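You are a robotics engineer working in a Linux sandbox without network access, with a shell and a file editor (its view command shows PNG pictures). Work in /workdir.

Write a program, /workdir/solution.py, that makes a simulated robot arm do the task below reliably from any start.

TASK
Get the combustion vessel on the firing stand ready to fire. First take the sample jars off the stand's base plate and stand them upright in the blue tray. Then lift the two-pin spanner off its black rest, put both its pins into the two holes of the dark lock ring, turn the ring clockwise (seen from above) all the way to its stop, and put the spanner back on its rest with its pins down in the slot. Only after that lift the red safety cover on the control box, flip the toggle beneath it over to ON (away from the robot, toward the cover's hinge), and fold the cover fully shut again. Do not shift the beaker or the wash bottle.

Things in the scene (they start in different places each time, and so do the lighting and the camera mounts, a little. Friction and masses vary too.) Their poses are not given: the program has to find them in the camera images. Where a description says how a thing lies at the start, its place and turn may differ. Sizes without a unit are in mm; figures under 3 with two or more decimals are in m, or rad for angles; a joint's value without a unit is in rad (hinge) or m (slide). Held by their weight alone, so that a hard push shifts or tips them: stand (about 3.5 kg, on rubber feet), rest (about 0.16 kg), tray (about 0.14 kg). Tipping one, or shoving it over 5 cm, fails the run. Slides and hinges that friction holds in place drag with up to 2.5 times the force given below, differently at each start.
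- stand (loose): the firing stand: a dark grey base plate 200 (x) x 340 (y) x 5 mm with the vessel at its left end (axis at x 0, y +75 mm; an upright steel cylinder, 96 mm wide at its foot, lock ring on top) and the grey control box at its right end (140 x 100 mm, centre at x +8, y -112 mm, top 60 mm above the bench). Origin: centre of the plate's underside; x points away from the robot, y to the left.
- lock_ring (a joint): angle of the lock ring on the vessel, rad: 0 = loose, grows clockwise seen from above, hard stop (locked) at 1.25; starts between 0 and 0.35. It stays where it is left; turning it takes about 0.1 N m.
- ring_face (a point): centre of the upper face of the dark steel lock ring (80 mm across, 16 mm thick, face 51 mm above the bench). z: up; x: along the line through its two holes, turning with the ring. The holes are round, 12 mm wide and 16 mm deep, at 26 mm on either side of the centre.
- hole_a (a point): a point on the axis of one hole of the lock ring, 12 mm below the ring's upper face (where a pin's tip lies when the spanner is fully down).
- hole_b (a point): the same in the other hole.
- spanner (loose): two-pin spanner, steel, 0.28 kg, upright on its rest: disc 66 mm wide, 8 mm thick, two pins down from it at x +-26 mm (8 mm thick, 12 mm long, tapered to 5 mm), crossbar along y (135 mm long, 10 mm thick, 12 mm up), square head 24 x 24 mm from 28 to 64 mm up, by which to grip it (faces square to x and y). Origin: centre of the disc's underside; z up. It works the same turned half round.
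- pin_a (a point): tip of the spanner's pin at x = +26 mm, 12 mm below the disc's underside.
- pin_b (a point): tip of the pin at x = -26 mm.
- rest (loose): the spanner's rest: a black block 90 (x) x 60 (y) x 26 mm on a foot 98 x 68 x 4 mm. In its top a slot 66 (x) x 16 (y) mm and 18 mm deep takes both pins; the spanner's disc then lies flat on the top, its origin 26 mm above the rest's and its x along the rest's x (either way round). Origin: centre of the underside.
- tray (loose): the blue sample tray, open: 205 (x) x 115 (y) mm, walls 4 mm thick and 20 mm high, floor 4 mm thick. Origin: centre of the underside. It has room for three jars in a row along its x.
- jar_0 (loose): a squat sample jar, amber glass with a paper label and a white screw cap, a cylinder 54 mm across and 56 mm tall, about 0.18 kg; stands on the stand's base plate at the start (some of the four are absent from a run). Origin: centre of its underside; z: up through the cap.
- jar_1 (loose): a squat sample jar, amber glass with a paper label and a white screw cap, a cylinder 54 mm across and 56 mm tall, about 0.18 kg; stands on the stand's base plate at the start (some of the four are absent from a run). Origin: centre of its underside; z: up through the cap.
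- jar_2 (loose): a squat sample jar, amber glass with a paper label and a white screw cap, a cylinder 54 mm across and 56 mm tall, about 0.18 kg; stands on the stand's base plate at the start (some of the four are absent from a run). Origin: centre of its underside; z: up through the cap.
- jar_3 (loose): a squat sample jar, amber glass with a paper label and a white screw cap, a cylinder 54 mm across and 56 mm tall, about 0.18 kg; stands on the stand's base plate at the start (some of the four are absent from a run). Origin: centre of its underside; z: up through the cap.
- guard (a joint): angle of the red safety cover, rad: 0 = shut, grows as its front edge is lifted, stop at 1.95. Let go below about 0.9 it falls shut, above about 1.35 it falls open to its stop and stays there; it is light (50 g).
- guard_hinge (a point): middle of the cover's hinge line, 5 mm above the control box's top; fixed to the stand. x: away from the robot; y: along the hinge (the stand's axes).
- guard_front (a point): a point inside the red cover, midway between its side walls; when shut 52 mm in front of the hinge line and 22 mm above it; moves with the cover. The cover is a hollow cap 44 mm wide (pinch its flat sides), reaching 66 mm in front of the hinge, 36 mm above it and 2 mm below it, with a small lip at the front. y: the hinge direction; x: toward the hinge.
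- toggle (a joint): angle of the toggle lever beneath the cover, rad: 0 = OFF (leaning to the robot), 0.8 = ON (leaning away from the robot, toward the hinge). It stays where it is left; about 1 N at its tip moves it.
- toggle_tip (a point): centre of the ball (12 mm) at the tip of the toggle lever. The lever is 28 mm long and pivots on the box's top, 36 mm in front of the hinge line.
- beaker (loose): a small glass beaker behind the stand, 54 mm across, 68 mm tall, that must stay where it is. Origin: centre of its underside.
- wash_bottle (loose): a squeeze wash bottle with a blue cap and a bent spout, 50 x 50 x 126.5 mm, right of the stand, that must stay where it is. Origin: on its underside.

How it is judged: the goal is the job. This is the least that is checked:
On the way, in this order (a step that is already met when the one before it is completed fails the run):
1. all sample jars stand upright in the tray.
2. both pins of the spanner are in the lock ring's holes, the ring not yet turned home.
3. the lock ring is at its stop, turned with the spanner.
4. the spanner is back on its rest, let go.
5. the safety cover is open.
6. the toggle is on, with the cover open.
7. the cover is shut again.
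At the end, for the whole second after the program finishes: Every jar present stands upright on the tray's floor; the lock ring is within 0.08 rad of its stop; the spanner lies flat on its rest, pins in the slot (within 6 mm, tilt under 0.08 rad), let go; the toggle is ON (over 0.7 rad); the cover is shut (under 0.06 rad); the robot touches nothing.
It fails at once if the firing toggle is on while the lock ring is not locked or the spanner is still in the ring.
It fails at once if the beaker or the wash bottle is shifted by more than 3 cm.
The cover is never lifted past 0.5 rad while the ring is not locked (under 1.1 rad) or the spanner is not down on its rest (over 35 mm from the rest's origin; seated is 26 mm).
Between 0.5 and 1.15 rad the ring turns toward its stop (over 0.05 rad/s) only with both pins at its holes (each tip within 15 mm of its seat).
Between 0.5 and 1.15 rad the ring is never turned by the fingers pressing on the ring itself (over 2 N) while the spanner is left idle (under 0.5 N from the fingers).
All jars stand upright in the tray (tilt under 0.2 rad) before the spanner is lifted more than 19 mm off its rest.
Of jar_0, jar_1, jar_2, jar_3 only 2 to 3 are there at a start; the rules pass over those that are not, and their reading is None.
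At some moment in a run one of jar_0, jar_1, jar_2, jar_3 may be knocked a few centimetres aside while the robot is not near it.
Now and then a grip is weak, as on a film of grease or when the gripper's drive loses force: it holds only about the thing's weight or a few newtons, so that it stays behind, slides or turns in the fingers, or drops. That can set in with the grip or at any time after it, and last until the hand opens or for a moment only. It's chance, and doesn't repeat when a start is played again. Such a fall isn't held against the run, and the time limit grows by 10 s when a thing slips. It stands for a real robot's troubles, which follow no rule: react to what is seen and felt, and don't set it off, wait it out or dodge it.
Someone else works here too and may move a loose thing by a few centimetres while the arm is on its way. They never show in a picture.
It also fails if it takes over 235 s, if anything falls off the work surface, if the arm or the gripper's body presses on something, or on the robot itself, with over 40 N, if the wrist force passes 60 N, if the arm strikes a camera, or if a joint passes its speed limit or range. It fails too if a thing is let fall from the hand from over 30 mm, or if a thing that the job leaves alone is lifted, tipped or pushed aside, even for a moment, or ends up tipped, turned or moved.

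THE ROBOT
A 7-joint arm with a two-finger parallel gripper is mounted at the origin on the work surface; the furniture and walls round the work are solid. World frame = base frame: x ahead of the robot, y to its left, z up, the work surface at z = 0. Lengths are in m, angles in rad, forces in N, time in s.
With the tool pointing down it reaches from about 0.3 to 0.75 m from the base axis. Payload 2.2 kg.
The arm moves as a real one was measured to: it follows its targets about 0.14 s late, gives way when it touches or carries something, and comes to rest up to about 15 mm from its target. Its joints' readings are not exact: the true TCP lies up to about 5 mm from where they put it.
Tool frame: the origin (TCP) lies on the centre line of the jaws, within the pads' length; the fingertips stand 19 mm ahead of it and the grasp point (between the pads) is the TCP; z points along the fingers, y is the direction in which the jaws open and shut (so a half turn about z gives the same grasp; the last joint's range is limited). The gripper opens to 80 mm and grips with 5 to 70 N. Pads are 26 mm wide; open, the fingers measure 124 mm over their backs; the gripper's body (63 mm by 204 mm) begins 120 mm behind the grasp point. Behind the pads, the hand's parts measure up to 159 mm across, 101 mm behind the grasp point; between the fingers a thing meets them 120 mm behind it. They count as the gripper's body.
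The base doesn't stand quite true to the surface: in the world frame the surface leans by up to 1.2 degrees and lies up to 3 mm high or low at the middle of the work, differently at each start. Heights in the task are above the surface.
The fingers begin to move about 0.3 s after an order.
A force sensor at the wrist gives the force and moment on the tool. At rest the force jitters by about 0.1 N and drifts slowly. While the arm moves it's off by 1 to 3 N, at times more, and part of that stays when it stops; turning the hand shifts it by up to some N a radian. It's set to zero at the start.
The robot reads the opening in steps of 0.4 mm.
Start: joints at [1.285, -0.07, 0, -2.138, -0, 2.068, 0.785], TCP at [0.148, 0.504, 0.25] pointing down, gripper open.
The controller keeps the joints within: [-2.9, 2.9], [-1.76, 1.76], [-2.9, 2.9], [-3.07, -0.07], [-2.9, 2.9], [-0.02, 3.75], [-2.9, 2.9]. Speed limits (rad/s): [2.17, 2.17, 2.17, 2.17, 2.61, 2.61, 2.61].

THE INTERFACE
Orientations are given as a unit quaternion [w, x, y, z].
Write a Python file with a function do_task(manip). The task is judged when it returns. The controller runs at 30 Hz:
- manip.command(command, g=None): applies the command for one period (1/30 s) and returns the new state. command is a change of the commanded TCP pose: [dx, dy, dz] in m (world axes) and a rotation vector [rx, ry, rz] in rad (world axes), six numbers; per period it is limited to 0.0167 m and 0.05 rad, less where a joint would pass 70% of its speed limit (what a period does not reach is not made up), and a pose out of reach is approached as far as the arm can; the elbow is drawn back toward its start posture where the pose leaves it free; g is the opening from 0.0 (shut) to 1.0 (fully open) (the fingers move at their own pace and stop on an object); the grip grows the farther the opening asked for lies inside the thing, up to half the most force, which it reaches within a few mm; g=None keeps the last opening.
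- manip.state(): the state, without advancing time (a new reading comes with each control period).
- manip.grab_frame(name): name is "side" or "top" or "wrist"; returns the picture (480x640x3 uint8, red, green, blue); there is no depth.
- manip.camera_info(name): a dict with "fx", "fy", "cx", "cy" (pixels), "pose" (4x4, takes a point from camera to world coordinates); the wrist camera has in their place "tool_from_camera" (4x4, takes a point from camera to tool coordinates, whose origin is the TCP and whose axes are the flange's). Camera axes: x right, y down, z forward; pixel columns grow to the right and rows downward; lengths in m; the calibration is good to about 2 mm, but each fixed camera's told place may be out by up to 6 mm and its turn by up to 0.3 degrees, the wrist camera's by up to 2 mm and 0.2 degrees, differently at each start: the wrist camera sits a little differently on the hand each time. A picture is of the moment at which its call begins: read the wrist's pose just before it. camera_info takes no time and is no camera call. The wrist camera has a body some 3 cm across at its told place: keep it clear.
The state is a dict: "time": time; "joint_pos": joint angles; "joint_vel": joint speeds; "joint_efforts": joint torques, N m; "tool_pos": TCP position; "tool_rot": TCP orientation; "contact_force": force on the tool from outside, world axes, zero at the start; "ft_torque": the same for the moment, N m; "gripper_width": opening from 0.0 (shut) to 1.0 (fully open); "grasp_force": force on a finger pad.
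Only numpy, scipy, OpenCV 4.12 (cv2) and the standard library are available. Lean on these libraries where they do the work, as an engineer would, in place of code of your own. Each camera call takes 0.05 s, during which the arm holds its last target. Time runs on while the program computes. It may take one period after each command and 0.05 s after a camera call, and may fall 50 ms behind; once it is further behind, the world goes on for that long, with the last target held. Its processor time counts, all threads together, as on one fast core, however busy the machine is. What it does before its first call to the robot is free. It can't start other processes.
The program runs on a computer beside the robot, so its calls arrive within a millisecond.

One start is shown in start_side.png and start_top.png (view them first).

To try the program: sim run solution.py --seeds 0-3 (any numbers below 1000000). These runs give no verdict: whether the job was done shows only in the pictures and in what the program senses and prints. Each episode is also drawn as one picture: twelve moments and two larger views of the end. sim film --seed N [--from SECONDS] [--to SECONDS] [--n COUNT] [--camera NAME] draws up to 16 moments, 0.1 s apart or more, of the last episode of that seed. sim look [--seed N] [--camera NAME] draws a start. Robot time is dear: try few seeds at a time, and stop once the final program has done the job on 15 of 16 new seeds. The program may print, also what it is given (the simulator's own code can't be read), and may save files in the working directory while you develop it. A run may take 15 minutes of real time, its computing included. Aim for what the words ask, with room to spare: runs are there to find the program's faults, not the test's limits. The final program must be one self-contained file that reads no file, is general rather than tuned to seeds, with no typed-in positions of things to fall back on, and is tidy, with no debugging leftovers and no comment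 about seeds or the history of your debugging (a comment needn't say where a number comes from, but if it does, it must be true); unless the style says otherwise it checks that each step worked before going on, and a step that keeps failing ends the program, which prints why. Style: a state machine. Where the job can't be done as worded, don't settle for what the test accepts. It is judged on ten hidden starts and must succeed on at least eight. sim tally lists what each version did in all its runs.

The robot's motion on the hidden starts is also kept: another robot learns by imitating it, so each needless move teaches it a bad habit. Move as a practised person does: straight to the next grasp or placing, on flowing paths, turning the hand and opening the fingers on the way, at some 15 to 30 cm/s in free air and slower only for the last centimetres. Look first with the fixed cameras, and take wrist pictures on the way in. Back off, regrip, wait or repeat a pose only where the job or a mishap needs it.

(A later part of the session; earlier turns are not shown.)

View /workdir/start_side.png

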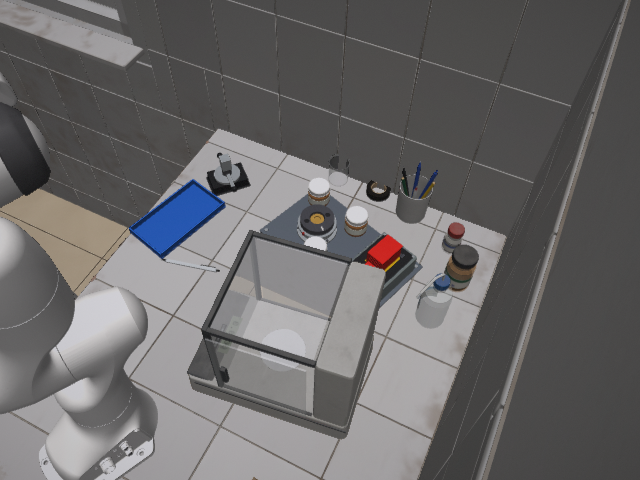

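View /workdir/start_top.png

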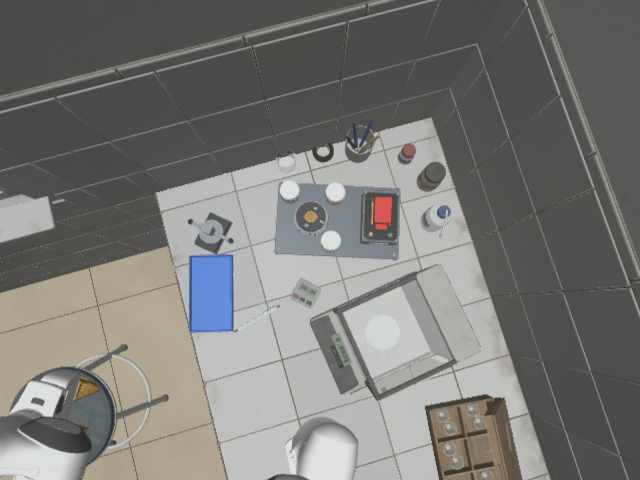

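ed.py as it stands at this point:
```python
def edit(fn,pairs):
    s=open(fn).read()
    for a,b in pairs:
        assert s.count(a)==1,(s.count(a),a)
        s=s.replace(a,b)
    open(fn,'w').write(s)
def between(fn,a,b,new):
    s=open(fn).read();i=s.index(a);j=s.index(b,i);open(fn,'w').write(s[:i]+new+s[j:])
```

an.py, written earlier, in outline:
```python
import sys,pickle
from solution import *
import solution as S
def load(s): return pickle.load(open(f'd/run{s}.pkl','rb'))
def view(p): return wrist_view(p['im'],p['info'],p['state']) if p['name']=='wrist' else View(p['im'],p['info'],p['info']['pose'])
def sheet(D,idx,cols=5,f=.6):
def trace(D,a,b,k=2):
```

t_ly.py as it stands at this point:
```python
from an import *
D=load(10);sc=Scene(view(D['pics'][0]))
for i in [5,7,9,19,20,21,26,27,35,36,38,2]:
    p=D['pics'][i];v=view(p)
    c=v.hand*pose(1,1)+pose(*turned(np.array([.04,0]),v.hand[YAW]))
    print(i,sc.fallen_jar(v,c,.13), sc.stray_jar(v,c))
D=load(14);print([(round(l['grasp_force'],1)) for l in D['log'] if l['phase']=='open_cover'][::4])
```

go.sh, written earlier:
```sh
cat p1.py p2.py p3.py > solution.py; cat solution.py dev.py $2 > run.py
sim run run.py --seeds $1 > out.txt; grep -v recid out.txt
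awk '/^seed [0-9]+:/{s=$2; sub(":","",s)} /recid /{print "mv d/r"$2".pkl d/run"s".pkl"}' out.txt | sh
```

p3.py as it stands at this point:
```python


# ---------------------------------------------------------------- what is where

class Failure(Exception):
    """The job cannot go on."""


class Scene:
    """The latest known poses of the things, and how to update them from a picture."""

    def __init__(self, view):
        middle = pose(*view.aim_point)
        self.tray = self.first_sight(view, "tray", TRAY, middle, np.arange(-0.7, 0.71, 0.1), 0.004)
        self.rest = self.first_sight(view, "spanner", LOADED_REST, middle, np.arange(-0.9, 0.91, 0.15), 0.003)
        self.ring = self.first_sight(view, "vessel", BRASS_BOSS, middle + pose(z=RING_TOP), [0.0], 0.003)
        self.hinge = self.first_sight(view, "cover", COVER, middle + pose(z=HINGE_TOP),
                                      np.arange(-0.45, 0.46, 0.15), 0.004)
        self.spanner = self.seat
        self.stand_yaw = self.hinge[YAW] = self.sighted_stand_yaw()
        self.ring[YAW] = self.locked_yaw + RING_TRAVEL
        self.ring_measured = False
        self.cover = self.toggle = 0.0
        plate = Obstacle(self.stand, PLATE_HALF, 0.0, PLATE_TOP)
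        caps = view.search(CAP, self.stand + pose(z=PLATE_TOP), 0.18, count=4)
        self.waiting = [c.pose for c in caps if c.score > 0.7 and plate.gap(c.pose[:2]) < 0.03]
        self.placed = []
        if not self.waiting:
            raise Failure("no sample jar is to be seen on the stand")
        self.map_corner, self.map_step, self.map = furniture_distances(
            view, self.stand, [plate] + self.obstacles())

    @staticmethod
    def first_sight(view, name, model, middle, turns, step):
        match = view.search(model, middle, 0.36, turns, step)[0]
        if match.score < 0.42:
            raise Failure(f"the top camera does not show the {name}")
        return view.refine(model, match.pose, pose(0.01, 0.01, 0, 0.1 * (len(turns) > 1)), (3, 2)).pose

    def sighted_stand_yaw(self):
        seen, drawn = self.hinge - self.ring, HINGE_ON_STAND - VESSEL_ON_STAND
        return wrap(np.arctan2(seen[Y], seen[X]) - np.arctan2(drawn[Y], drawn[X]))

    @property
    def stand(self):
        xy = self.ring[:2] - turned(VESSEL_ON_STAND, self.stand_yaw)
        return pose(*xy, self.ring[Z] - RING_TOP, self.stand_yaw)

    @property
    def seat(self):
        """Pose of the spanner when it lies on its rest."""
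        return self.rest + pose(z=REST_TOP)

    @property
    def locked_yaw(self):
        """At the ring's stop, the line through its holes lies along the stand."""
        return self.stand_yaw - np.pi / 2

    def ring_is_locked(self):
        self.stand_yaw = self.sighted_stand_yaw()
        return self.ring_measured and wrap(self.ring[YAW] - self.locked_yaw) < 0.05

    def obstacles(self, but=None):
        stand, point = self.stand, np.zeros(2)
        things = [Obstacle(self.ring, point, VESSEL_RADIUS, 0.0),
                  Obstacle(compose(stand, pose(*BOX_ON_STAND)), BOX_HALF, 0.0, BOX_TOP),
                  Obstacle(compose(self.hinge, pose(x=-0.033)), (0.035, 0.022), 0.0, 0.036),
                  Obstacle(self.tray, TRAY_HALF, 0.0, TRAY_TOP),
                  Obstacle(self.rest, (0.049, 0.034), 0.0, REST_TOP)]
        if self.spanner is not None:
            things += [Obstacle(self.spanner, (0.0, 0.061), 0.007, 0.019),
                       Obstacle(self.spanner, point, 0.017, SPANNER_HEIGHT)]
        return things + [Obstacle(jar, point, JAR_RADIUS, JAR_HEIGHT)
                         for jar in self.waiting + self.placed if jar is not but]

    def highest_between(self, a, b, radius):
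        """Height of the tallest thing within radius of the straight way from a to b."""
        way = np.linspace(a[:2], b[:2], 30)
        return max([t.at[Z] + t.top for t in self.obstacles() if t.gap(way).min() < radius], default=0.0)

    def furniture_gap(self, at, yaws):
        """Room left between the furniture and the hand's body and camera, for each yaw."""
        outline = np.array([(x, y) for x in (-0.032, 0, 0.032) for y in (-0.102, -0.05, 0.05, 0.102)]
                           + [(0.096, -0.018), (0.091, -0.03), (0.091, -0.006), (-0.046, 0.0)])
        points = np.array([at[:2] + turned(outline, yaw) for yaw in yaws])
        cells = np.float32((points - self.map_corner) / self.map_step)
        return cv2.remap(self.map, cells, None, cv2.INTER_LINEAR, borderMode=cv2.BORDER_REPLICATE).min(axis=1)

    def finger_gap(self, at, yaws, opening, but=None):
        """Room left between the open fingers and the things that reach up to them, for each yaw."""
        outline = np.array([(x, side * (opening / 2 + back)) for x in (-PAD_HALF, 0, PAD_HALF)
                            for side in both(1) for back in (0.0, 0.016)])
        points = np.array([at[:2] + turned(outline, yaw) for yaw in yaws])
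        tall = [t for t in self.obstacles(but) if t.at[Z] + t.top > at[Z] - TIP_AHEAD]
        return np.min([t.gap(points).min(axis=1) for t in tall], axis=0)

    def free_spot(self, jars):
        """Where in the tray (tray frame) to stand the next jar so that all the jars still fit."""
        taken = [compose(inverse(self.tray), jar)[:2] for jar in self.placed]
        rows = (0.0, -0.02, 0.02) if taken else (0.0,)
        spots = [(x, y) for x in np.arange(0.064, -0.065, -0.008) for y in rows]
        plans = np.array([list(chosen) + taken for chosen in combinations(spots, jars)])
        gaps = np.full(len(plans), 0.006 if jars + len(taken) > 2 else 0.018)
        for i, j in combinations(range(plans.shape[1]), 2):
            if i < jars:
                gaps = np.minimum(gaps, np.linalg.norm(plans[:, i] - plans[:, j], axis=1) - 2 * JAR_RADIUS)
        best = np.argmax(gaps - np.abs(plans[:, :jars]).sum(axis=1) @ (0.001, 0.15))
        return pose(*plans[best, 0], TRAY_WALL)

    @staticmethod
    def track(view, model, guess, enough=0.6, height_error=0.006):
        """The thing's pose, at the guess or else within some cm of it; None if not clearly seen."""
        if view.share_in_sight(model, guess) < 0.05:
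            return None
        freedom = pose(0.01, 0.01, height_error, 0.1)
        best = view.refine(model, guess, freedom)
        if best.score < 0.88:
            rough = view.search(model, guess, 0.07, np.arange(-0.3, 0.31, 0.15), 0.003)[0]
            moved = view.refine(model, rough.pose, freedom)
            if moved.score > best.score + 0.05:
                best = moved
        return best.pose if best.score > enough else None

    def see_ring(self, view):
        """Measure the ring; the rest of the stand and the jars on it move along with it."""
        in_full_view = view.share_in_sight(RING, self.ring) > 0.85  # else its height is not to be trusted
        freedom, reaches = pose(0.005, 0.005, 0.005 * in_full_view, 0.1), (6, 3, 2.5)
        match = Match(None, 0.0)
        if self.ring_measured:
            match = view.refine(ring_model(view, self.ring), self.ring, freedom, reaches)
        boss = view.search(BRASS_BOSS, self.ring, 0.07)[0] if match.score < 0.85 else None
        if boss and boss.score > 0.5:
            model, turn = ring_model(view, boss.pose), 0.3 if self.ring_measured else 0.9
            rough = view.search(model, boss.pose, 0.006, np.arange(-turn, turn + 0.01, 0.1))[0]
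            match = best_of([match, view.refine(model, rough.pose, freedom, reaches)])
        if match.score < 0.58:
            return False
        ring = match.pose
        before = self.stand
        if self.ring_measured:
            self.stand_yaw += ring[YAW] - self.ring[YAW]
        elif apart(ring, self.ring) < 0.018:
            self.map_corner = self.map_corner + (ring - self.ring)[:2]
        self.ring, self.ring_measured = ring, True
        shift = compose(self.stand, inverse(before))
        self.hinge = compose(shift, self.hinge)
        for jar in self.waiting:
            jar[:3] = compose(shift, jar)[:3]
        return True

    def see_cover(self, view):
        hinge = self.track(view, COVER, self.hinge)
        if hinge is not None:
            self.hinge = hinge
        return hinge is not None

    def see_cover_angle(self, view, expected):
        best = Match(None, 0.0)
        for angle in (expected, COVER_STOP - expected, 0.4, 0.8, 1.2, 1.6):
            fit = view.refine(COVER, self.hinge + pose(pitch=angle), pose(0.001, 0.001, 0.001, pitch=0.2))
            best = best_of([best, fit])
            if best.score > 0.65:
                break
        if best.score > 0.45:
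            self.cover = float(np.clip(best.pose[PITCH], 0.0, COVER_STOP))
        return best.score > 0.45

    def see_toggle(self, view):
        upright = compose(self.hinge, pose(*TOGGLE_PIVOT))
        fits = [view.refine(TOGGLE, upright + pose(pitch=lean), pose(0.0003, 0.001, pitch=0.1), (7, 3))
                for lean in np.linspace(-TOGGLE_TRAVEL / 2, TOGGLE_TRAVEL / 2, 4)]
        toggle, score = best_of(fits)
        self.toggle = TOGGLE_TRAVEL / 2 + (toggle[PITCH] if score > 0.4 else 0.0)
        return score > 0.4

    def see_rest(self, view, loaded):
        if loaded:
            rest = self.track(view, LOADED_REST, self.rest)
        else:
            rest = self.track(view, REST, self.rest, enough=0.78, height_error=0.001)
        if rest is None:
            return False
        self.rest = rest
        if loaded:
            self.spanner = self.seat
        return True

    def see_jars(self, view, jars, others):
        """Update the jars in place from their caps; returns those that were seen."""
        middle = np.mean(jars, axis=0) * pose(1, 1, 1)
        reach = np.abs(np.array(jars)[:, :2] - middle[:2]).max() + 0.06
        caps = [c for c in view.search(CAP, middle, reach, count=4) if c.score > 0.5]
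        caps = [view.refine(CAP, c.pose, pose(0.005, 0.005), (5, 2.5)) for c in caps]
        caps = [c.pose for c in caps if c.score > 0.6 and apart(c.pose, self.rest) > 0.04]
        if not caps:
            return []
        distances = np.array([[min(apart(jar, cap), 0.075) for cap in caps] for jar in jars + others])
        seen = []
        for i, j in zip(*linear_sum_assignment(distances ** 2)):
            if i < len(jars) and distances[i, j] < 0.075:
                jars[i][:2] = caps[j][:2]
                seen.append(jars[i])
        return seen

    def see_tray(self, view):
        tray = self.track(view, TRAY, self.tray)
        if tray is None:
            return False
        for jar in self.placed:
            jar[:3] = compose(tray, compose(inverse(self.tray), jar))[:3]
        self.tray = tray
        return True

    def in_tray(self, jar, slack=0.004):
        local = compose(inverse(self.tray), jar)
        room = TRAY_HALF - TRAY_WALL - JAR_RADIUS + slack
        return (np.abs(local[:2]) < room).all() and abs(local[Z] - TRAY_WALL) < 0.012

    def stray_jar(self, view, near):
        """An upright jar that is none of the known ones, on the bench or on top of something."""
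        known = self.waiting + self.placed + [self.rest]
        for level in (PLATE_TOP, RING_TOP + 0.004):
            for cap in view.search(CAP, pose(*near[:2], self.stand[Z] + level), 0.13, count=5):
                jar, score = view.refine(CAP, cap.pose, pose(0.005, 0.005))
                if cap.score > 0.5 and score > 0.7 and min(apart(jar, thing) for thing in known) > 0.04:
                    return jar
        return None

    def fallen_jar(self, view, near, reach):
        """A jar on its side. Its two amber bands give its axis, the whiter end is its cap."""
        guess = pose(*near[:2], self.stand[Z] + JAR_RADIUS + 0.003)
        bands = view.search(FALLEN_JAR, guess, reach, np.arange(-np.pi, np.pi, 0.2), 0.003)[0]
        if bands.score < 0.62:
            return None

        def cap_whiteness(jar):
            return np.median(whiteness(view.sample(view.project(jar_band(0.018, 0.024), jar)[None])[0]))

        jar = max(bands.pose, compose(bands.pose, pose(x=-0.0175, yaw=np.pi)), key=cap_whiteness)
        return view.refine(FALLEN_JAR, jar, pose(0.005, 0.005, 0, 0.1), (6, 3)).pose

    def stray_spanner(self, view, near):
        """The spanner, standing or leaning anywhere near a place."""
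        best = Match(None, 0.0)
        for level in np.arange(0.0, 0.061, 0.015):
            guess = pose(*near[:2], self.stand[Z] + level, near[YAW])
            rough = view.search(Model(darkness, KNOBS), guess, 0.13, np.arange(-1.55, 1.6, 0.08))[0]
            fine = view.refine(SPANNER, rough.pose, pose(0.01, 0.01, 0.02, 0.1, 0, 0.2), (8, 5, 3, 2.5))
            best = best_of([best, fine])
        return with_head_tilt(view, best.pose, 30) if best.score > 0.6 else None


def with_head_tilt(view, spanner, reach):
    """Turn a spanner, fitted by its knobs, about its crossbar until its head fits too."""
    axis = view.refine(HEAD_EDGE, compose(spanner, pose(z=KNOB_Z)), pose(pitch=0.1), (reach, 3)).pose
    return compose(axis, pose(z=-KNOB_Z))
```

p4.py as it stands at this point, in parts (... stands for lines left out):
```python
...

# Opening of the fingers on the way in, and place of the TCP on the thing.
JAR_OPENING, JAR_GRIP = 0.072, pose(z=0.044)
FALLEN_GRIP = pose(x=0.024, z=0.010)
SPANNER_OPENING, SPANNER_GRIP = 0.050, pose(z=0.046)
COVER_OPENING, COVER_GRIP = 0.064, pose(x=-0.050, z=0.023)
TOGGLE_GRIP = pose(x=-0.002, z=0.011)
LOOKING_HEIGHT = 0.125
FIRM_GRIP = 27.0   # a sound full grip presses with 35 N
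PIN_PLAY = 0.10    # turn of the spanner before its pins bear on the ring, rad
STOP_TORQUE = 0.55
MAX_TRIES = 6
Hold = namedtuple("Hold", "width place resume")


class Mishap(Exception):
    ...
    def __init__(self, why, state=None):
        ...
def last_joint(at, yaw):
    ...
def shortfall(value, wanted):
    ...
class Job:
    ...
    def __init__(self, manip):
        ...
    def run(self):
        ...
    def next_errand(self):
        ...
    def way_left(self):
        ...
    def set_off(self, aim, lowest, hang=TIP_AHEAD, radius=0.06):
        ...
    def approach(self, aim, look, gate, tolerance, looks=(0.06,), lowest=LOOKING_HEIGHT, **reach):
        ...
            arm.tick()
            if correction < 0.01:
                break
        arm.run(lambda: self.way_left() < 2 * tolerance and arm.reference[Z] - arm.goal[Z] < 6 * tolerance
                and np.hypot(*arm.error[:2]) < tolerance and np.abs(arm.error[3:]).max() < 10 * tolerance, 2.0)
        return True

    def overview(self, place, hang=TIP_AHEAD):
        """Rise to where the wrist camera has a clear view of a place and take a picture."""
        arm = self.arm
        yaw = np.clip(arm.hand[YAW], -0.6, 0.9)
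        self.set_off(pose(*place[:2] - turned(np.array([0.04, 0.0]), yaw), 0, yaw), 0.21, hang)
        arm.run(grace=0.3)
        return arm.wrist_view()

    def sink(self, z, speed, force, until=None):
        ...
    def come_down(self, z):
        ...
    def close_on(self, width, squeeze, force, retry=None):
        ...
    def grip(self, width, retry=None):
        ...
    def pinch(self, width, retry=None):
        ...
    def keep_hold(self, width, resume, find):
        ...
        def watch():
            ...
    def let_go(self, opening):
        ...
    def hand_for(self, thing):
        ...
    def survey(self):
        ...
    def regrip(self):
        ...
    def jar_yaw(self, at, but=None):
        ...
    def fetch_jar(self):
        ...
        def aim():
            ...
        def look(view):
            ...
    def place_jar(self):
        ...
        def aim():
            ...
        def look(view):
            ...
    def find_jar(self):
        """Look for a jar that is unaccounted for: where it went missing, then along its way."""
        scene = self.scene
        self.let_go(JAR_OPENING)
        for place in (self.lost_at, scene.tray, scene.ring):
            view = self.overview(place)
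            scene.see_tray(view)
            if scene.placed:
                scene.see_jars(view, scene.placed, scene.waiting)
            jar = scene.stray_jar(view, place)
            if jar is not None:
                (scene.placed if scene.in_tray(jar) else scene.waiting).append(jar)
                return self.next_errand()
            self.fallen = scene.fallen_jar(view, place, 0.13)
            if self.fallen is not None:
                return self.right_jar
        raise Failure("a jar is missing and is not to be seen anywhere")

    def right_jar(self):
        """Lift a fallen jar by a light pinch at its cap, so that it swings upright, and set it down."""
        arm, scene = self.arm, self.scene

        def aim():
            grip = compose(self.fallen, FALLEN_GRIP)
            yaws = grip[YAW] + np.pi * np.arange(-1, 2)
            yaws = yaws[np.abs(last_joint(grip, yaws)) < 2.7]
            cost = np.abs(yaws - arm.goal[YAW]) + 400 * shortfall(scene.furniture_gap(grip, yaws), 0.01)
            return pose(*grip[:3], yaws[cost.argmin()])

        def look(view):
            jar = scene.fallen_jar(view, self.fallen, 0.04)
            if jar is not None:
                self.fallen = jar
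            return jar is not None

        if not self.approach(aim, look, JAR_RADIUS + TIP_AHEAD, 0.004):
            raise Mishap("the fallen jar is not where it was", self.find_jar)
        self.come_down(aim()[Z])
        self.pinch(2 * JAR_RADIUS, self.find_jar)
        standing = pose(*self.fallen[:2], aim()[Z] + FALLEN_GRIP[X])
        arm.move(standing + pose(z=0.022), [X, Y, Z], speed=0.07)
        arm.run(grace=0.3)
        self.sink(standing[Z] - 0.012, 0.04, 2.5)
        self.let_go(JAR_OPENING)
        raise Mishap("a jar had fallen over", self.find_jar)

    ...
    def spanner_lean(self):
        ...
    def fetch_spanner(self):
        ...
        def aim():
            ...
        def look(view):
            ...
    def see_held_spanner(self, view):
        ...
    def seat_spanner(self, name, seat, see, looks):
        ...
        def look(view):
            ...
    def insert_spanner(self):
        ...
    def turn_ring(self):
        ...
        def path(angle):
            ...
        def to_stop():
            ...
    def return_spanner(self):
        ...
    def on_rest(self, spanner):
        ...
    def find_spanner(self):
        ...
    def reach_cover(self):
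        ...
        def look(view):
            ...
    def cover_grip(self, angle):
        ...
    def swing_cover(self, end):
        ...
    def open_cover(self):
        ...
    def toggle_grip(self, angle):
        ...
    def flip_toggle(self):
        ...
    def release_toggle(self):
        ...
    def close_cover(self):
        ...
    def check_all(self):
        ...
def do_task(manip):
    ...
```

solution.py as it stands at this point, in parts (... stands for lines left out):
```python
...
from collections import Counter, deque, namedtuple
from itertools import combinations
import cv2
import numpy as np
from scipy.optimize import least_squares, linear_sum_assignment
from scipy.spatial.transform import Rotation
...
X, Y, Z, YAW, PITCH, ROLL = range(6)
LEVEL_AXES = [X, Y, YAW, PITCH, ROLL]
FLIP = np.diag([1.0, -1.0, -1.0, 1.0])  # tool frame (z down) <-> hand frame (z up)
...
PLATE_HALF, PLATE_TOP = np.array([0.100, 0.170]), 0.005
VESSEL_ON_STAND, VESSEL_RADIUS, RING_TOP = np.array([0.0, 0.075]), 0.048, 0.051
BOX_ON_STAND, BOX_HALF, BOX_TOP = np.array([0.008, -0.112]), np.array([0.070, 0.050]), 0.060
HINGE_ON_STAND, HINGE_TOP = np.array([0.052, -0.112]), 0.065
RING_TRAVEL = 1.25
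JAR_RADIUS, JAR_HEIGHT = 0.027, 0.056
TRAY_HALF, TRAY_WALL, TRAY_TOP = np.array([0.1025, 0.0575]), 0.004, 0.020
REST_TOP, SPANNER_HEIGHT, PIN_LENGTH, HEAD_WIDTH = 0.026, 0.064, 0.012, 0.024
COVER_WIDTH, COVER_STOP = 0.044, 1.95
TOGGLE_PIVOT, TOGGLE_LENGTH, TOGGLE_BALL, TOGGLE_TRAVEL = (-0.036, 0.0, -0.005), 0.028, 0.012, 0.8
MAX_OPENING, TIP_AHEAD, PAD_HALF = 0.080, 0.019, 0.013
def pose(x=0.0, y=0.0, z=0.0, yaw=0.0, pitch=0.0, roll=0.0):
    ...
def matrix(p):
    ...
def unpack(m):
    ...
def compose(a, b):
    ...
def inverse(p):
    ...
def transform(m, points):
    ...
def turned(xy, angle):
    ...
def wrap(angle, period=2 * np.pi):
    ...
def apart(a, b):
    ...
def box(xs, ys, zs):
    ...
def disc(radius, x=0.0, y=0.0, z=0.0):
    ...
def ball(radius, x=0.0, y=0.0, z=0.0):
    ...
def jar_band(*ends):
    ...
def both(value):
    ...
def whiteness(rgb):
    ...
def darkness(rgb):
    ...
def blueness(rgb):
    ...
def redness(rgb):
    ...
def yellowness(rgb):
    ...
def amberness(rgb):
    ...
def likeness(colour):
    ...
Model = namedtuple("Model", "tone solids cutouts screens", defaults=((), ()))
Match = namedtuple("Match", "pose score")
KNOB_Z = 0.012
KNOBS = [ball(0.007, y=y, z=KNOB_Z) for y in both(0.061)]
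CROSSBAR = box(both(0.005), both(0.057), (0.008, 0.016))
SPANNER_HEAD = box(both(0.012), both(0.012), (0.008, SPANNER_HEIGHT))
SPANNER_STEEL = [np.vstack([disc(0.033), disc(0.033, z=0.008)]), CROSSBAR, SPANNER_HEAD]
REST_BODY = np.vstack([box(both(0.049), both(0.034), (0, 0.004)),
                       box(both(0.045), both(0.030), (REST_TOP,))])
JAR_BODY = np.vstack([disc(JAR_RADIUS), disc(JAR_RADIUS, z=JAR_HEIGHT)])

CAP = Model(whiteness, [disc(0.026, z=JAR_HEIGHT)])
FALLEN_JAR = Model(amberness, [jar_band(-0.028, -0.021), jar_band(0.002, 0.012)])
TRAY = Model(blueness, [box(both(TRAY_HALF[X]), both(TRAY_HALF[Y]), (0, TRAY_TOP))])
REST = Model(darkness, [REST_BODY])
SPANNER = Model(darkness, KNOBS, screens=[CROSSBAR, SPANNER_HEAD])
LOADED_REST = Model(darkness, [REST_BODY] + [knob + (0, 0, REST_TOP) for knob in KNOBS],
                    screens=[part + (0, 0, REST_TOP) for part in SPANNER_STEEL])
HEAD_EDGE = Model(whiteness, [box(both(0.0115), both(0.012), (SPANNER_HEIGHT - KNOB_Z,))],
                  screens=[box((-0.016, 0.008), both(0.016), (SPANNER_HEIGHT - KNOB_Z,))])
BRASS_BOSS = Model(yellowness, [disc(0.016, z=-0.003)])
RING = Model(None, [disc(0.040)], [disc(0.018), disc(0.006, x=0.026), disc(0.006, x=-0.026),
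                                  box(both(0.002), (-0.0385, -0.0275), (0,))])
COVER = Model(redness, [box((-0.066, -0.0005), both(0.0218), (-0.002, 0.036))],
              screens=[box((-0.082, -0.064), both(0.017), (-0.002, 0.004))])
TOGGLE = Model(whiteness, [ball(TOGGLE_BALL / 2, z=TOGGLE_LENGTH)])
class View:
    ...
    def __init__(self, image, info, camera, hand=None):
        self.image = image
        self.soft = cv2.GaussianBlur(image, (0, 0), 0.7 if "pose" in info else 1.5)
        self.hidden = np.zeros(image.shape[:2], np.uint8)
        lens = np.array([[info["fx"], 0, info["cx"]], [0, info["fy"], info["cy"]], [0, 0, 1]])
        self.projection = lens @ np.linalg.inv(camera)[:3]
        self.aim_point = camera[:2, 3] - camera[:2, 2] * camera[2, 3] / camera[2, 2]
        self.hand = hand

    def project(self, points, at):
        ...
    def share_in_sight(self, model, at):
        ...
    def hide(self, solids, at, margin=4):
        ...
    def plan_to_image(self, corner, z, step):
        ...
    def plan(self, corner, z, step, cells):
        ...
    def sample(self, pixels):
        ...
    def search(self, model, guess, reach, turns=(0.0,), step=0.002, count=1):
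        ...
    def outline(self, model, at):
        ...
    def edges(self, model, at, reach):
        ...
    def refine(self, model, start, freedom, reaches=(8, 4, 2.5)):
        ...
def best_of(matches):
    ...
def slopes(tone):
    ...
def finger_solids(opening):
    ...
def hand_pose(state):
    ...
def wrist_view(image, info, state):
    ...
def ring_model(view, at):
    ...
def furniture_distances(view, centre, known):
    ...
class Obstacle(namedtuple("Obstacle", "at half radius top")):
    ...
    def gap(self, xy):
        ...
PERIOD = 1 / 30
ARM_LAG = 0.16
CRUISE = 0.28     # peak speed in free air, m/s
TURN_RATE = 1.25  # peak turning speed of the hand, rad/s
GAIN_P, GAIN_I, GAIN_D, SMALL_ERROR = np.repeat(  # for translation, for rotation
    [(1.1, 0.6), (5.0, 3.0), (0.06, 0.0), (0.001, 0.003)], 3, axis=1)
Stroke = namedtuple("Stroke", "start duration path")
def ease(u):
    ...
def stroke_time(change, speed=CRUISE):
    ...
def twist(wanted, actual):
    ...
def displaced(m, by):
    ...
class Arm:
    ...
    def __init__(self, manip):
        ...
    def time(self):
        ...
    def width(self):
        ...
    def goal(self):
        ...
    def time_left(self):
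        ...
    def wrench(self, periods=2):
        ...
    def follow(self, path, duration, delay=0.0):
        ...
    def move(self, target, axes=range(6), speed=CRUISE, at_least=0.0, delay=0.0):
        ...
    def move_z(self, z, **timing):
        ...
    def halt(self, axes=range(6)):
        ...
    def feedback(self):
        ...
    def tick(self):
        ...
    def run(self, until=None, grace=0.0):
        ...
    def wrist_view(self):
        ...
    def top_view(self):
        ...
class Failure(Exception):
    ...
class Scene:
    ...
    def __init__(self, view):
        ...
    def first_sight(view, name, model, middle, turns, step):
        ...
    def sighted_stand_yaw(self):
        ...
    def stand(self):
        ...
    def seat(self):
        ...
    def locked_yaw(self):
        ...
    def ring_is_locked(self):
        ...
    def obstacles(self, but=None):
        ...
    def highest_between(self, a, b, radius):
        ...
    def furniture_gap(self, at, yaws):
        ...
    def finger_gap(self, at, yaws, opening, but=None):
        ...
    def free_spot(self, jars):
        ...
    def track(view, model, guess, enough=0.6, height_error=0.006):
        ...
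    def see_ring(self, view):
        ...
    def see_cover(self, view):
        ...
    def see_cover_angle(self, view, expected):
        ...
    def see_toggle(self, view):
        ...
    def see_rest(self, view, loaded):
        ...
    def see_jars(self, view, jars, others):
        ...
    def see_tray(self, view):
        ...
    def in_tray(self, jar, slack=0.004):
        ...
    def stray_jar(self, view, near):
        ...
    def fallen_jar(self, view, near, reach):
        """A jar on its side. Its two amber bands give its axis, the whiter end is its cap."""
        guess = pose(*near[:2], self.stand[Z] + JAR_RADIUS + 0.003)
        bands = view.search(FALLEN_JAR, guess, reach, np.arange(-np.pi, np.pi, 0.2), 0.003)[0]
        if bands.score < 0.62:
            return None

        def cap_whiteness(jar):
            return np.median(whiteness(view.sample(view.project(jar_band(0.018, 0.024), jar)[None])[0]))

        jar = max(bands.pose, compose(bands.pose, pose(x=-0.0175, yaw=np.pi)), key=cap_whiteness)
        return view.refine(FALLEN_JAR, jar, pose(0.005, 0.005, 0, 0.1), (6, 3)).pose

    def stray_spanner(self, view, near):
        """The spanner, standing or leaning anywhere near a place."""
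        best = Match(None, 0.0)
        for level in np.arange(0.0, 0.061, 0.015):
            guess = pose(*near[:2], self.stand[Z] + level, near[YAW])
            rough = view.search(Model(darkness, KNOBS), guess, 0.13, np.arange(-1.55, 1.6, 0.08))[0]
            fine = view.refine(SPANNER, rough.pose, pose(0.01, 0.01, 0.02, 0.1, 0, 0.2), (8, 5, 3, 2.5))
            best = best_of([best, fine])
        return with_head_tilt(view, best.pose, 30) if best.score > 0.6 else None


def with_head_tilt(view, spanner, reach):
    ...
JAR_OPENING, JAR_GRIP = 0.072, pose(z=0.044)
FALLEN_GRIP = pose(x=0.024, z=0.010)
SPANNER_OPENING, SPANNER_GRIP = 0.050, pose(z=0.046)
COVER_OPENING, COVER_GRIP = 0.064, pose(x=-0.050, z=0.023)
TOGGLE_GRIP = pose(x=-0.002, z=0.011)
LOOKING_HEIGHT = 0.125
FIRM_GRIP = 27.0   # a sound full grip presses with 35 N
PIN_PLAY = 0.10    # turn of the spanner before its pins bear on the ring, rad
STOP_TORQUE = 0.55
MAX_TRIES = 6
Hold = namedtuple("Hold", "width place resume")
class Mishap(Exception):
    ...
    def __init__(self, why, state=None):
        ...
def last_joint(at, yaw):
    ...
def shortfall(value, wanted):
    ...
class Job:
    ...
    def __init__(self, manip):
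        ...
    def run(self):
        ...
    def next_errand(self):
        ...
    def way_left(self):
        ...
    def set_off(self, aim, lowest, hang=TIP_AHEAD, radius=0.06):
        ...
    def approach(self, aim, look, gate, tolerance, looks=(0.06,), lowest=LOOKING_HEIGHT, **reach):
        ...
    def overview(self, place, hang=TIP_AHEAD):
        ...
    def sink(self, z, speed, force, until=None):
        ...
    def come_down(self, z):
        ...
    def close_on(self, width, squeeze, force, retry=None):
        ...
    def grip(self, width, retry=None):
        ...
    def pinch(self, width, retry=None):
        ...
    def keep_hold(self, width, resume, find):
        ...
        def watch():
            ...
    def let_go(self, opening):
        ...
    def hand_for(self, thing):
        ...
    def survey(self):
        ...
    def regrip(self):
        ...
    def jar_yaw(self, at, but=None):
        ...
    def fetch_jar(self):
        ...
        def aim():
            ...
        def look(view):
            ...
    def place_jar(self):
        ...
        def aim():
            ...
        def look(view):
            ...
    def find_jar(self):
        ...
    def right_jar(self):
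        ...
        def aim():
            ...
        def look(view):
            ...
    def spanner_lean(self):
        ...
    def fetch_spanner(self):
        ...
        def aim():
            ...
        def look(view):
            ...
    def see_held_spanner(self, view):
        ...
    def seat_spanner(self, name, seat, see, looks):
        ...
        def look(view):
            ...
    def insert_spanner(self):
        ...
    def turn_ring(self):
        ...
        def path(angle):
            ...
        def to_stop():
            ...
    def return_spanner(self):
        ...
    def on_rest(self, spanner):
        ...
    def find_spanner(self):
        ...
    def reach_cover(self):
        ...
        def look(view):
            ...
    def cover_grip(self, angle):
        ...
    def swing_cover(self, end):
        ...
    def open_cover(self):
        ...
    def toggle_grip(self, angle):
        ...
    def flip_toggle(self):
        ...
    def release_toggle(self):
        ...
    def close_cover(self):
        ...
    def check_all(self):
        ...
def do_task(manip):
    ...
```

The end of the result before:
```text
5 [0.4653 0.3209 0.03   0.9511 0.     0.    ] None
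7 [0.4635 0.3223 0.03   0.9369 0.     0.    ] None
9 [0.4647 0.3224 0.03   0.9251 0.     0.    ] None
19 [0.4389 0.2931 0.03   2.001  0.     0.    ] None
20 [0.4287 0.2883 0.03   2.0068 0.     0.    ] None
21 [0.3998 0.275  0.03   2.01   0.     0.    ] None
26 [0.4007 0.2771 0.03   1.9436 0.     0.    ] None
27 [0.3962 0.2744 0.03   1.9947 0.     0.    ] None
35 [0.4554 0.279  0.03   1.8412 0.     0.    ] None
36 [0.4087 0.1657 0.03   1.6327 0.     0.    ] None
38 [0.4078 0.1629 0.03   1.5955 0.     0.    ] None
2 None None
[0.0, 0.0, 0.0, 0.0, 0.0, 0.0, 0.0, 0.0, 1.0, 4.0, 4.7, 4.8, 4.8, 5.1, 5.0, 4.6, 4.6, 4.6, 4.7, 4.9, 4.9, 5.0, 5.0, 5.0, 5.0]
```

```bash
cd /workdir && cat > e4.py <<'EOF'
from ed import *
edit('p1.py',[('''FALLEN_JAR = Model(amberness, [jar_band(-0.028, -0.021), jar_band(0.002, 0.012)])
''','''FALLEN_JAR = Model(amberness, [jar_band(-0.028, -0.021), jar_band(0.002, 0.012)])
FALLEN_JAR_FROM_BELOW = Model(amberness, [np.vstack([jar_band(-0.021), disc(0.026, z=-0.028)[:, ::-1]]),
                                          jar_band(0.002, 0.012)])
'''),
('''        self.aim_point =''','''        self.eye = pose(*camera[:3, 3])
        self.aim_point =''')])
between('p3.py','        """A jar on its side','    def stray_spanner','''        """A jar on its side, told by its amber bands: the wider one is next to the cap."""
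        guess = pose(*near[:2], self.stand[Z] + JAR_RADIUS + 0.003)
        bands = view.search(FALLEN_JAR, guess, reach, np.arange(-np.pi, np.pi, 0.2), 0.003)[0]
        if bands.score < 0.62:
            return None
        fits = []
        for jar in (bands.pose, compose(bands.pose, pose(x=-0.0175, yaw=np.pi))):
            base_shows = compose(inverse(jar), view.eye)[X] < -JAR_HEIGHT / 2
            model = FALLEN_JAR_FROM_BELOW if base_shows else FALLEN_JAR
            fits.append(view.refine(model, jar, pose(0.005, 0.005, 0, 0.1), (8, 5, 3)))
        return best_of(fits).pose

''')
EOF
python3 e4.py; cat p1.py p2.py p3.py p4.py > solution.py
cat > t_ly.py <<'EOF'
from an import *
D=load(10);sc=Scene(view(D['pics'][0]))
o=S.best_of
def b(m): print([(round(x.pose[3],2),round(float(x.score),2)) for x in m],end=' ');return o(m)
S.best_of=b
for i in [i for i,p in enumerate(D['pics']) if p['name']=='wrist' and i>4]:
    p=D['pics'][i];v=view(p)
    c=v.hand*pose(1,1)+pose(*turned(np.array([.04,0]),v.hand[YAW]))
    print(i,sc.fallen_jar(v,c,.13))
EOF
python3 t_ly.py | grep -v None
```

```text
[(np.float64(0.95), 0.55), (np.float64(-2.19), 0.33)] 5 [0.4652 0.3211 0.03   0.9524 0.     0.    ]
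[(np.float64(0.95), 0.51), (np.float64(-2.21), 0.36)] 7 [0.4649 0.3213 0.03   0.9452 0.     0.    ]
[(np.float64(0.96), 0.53), (np.float64(-2.21), 0.36)] 8 [0.4651 0.3211 0.03   0.9564 0.     0.    ]
[(np.float64(0.93), 0.56), (np.float64(-2.22), 0.23)] 9 [0.4655 0.3219 0.03   0.9289 0.     0.    ]
[(np.float64(0.93), 0.54), (np.float64(-2.24), 0.31)] 11 [0.4651 0.3221 0.03   0.9317 0.     0.    ]
[(np.float64(0.93), 0.55), (np.float64(-2.22), 0.22)] 12 [0.4651 0.3221 0.03   0.9323 0.     0.    ]
[(np.float64(0.91), 0.41), (np.float64(-2.18), 0.35)] 13 [0.4656 0.3236 0.03   0.9077 0.     0.    ]
[(np.float64(2.0), 0.78), (np.float64(-1.12), 0.5)] 19 [0.4389 0.2931 0.03   2.0009 0.     0.    ]
[(np.float64(-1.05), 0.41), (np.float64(2.01), 0.79)] 20 [0.4287 0.2884 0.03   2.0063 0.     0.    ]
[(np.float64(2.01), 0.87), (np.float64(-1.06), 0.41)] 21 [0.3985 0.2744 0.03   2.005  0.     0.    ]
[(np.float64(-1.22), 0.51), (np.float64(1.97), 0.47)] 26 [ 0.4077  0.2603  0.03   -1.2214  0.      0.    ]
[(np.float64(2.0), 0.9), (np.float64(-1.11), 0.49)] 27 [0.3953 0.2743 0.03   2.0011 0.     0.    ]
[(np.float64(-1.39), 0.5), (np.float64(1.76), 0.56)] 35 [0.4575 0.2807 0.03   1.7579 0.     0.    ]
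[(np.float64(-1.53), 0.59), (np.float64(1.6), 0.62)] 36 [0.4091 0.1628 0.03   1.6047 0.     0.    ]
[(np.float64(-1.53), 0.58), (np.float64(1.6), 0.68)] 38 [0.4078 0.1629 0.03   1.5964 0.     0.    ]
```

```bash
cd /workdir && cat > e5.py <<'EOF'
from ed import *
edit('p1.py',[('''FALLEN_JAR_FROM_BELOW = Model(amberness, [np.vstack([jar_band(-0.021), disc(0.026, z=-0.028)[:, ::-1]]),
                                          jar_band(0.002, 0.012)])
''',''),('''        self.eye = pose(*camera[:3, 3])
''','')])
between('p3.py','    def fallen_jar','    def stray_spanner','''    def fallen_jar(self, view, near):
        """A jar on its side, told by its amber bands; seen from straight above, the wider is at the cap."""
        guess = pose(*near[:2], self.stand[Z] + JAR_RADIUS + 0.003)
        bands = view.search(FALLEN_JAR, guess, 0.13, np.arange(-np.pi, np.pi, 0.2), 0.003)[0]
        if bands.score < 0.62:
            return None
        ways = bands.pose, compose(bands.pose, pose(x=-0.0175, yaw=np.pi))
        return best_of(view.refine(FALLEN_JAR, way, pose(0.005, 0.005, 0, 0.1), (6, 3)) for way in ways).pose

''')
edit('p4.py',[('scene.fallen_jar(view, place, 0.13)','scene.fallen_jar(view, place)'),
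('scene.fallen_jar(view, self.fallen, 0.04)','scene.track(view, FALLEN_JAR, self.fallen, enough=0.35, height_error=0.0)'),
('''        if not self.approach(aim, look, JAR_RADIUS + TIP_AHEAD, 0.004):
''','''        self.fallen = scene.fallen_jar(self.overview(self.fallen, ahead=CAMERA_ON_HAND), self.fallen)
        if self.fallen is None or not self.approach(aim, look, JAR_RADIUS + TIP_AHEAD, 0.004, ()):
'''),
('''    def overview(self, place, hang=TIP_AHEAD):
        """Rise to where the wrist camera has a clear view of a place and take a picture."""''','''    def overview(self, place, hang=TIP_AHEAD, ahead=(0.04, 0.0)):
        """Rise to where a place, so far ahead of the hand, is in clear view and take a picture."""'''),
('turned(np.array([0.04, 0.0]), yaw)','turned(np.array(ahead), yaw)'),
('LOOKING_HEIGHT = 0.125\n','LOOKING_HEIGHT, CAMERA_ON_HAND = 0.125, (0.079, -0.018)\n')])
EOF
python3 e5.py; sh go.sh 10 hj.py; python3 an.py 10 | grep -v -e CAP -e RING
```

View /workdir/pics/a.png

```text
seed 10: ran (53.36 s, 1.27 s of it while the program computed)
  peaks (forces smoothed over 0.04 s; joint_speed as a share of its limit): {'wrist_N': 29.91, 'joint_speed': 0.47}; upsets: ['jar_1 knocked at 14.6 s']
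  printed:
    7.7 s, place_jar: the jar does not stand in the tray
    12.8 FORCED DROP place_jar 0.02
    13.5 s, place_jar: the thing slipped out of the fingers
    22.9 s, right_jar: a jar had fallen over
    28.3 s, right_jar: the fingers did not close on the thing
    34.2 s, right_jar: the fingers did not close on the thing
    40.1 s, right_jar: the fingers did not close on the thing
    46.0 s, right_jar: the fingers did not close on the thing
    51.9 s, right_jar: the fingers did not close on the thing
    Stopped: right_jar keeps failing: the fingers did not close on the thing
    end 51.9
seed 10 drawn, picture: /workdir/pics/film_31_10.png
1 run
0.00 survey
0.29 fetch_jar
4.53 place_jar
7.29 touch 13.2 mm above target; off [ 0.   0.   0.   0.4 -2.6  1.3]
7.74 find_jar
9.16 fetch_jar
12.03 place_jar
13.49 find_jar
15.35 right_jar
22.88 find_jar
24.54 right_jar
28.27 find_jar
30.33 right_jar
34.16 find_jar
36.26 right_jar
40.08 find_jar
42.15 right_jar
45.97 find_jar
48.08 right_jar
0 0.0 TRAY [404.4 289.2   0.   90.8   0.    0. ] 1.00
0 0.0 LOADED_REST [566.1 285.    0.   39.8   0.    0. ] 0.95
0 0.0 BRASS_BOSS [589.1  58.2  51.    0.    0.    0. ] 1.00
0 0.0 COVER [ 620.3 -134.    65.  -112.9    0.     0. ] 1.00
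3 5.6 TRAY [404.4 289.2   0.   90.8   0.    0. ] 0.00
3 5.6 TRAY [396.5 285.6  -2.4  94.1   0.    0. ] 0.90
4 5.9 TRAY [397.4 283.2  -0.7  89.3   0.    0. ] 1.00
6 9.1 TRAY [397.9 282.1   0.8  92.8   0.    0. ] 0.99
9 15.2 TRAY [403.3 282.7   1.   74.    0.    0. ] 0.96
9 15.2 FALLEN_JAR [  594.2   201.1    28.2 -1754.5     0.      0. ] 0.73
9 15.2 FALLEN_JAR [ 597.4  218.2   28.2 1385.9    0.     0. ] 0.47
10 16.2 FALLEN_JAR [  595.2   202.4    28.2 -1754.3     0.      0. ] 0.51
10 16.2 FALLEN_JAR [ 598.1  218.4   28.2 1385.8    0.     0. ] 0.78
11 17.9 FALLEN_JAR [ 599.6  216.1   28.2 1395.6    0.     0. ] 0.40
11 17.9 FALLEN_JAR [ 599.6  216.1   28.2 1397.8    0.     0. ] 0.42
12 24.4 TRAY [401.5 281.3  -2.3  72.9   0.    0. ] 0.95
12 24.4 FALLEN_JAR [ 599.7  206.6   28.2 1485.6    0.     0. ] 0.76
12 24.4 FALLEN_JAR [  598.4   191.2    28.2 -1671.1     0.      0. ] 0.49
13 25.5 FALLEN_JAR [ 598.4  207.4   28.2 1478.1    0.     0. ] 0.74
13 25.5 FALLEN_JAR [  596.8   190.9    28.2 -1663.5     0.      0. ] 0.34
14 26.3 FALLEN_JAR [ 599.7  205.8   28.2 1481.5    0.     0. ] 0.46
14 26.3 FALLEN_JAR [ 599.7  205.8   28.2 1481.7    0.     0. ] 0.46
15 30.2 TRAY [401.5 281.   -1.8  72.3   0.    0. ] 0.95
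15 30.2 FALLEN_JAR [ 598.6  205.9   28.2 1500.6    0.     0. ] 0.67
15 30.2 FALLEN_JAR [  596.6   188.8    28.2 -1705.6     0.      0. ] 0.31
16 31.4 FALLEN_JAR [ 596.9  207.2   28.2 1490.1    0.     0. ] 0.73
16 31.4 FALLEN_JAR [  595.4   189.7    28.2 -1666.6     0.      0. ] 0.21
17 32.2 FALLEN_JAR [ 598.5  205.6   28.2 1497.9    0.     0. ] 0.47
17 32.2 FALLEN_JAR [ 598.5  205.6   28.2 1497.3    0.     0. ] 0.46
18 36.1 TRAY [400.9 281.1  -1.9  71.3   0.    0. ] 0.95
18 36.1 FALLEN_JAR [ 597.7  206.    28.2 1511.2    0.     0. ] 0.66
18 36.1 FALLEN_JAR [  596.8   190.8    28.2 -1637.6     0.      0. ] 0.41
19 37.3 FALLEN_JAR [ 595.9  207.3   28.2 1501.4    0.     0. ] 0.74
19 37.3 FALLEN_JAR [  594.5   189.3    28.2 -1661.3     0.      0. ] 0.31
20 38.1 FALLEN_JAR [ 597.5  205.6   28.2 1508.5    0.     0. ] 0.46
20 38.1 FALLEN_JAR [ 597.5  205.6   28.2 1510.3    0.     0. ] 0.46
21 42.0 TRAY [399.9 281.2  -1.8  68.5   0.    0. ] 0.95
21 42.0 FALLEN_JAR [ 596.4  206.    28.2 1519.2    0.     0. ] 0.67
21 42.0 FALLEN_JAR [  595.8   190.5    28.2 -1638.6     0.      0. ] 0.33
22 43.2 FALLEN_JAR [ 594.9  207.4   28.2 1511.7    0.     0. ] 0.74
22 43.2 FALLEN_JAR [  593.7   188.8    28.2 -1646.1     0.      0. ] 0.33
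23 44.0 FALLEN_JAR [ 596.5  205.7   28.2 1520.1    0.     0. ] 0.46
23 44.0 FALLEN_JAR [ 596.5  205.7   28.2 1521.8    0.     0. ] 0.46
24 47.9 TRAY [399.2 281.4  -1.7  67.3   0.    0. ] 0.95
24 47.9 FALLEN_JAR [ 595.7  206.1   28.2 1530.8    0.     0. ] 0.66
24 47.9 FALLEN_JAR [  595.    190.6    28.2 -1634.3     0.      0. ] 0.34
25 49.1 FALLEN_JAR [ 594.1  207.4   28.2 1522.5    0.     0. ] 0.74
25 49.1 FALLEN_JAR [  592.9   188.6    28.2 -1638.      0.      0. ] 0.35
26 49.9 FALLEN_JAR [ 595.6  205.7   28.2 1528.5    0.     0. ] 0.45
26 49.9 FALLEN_JAR [ 595.6  205.7   28.2 1530.8    0.     0. ] 0.45
```

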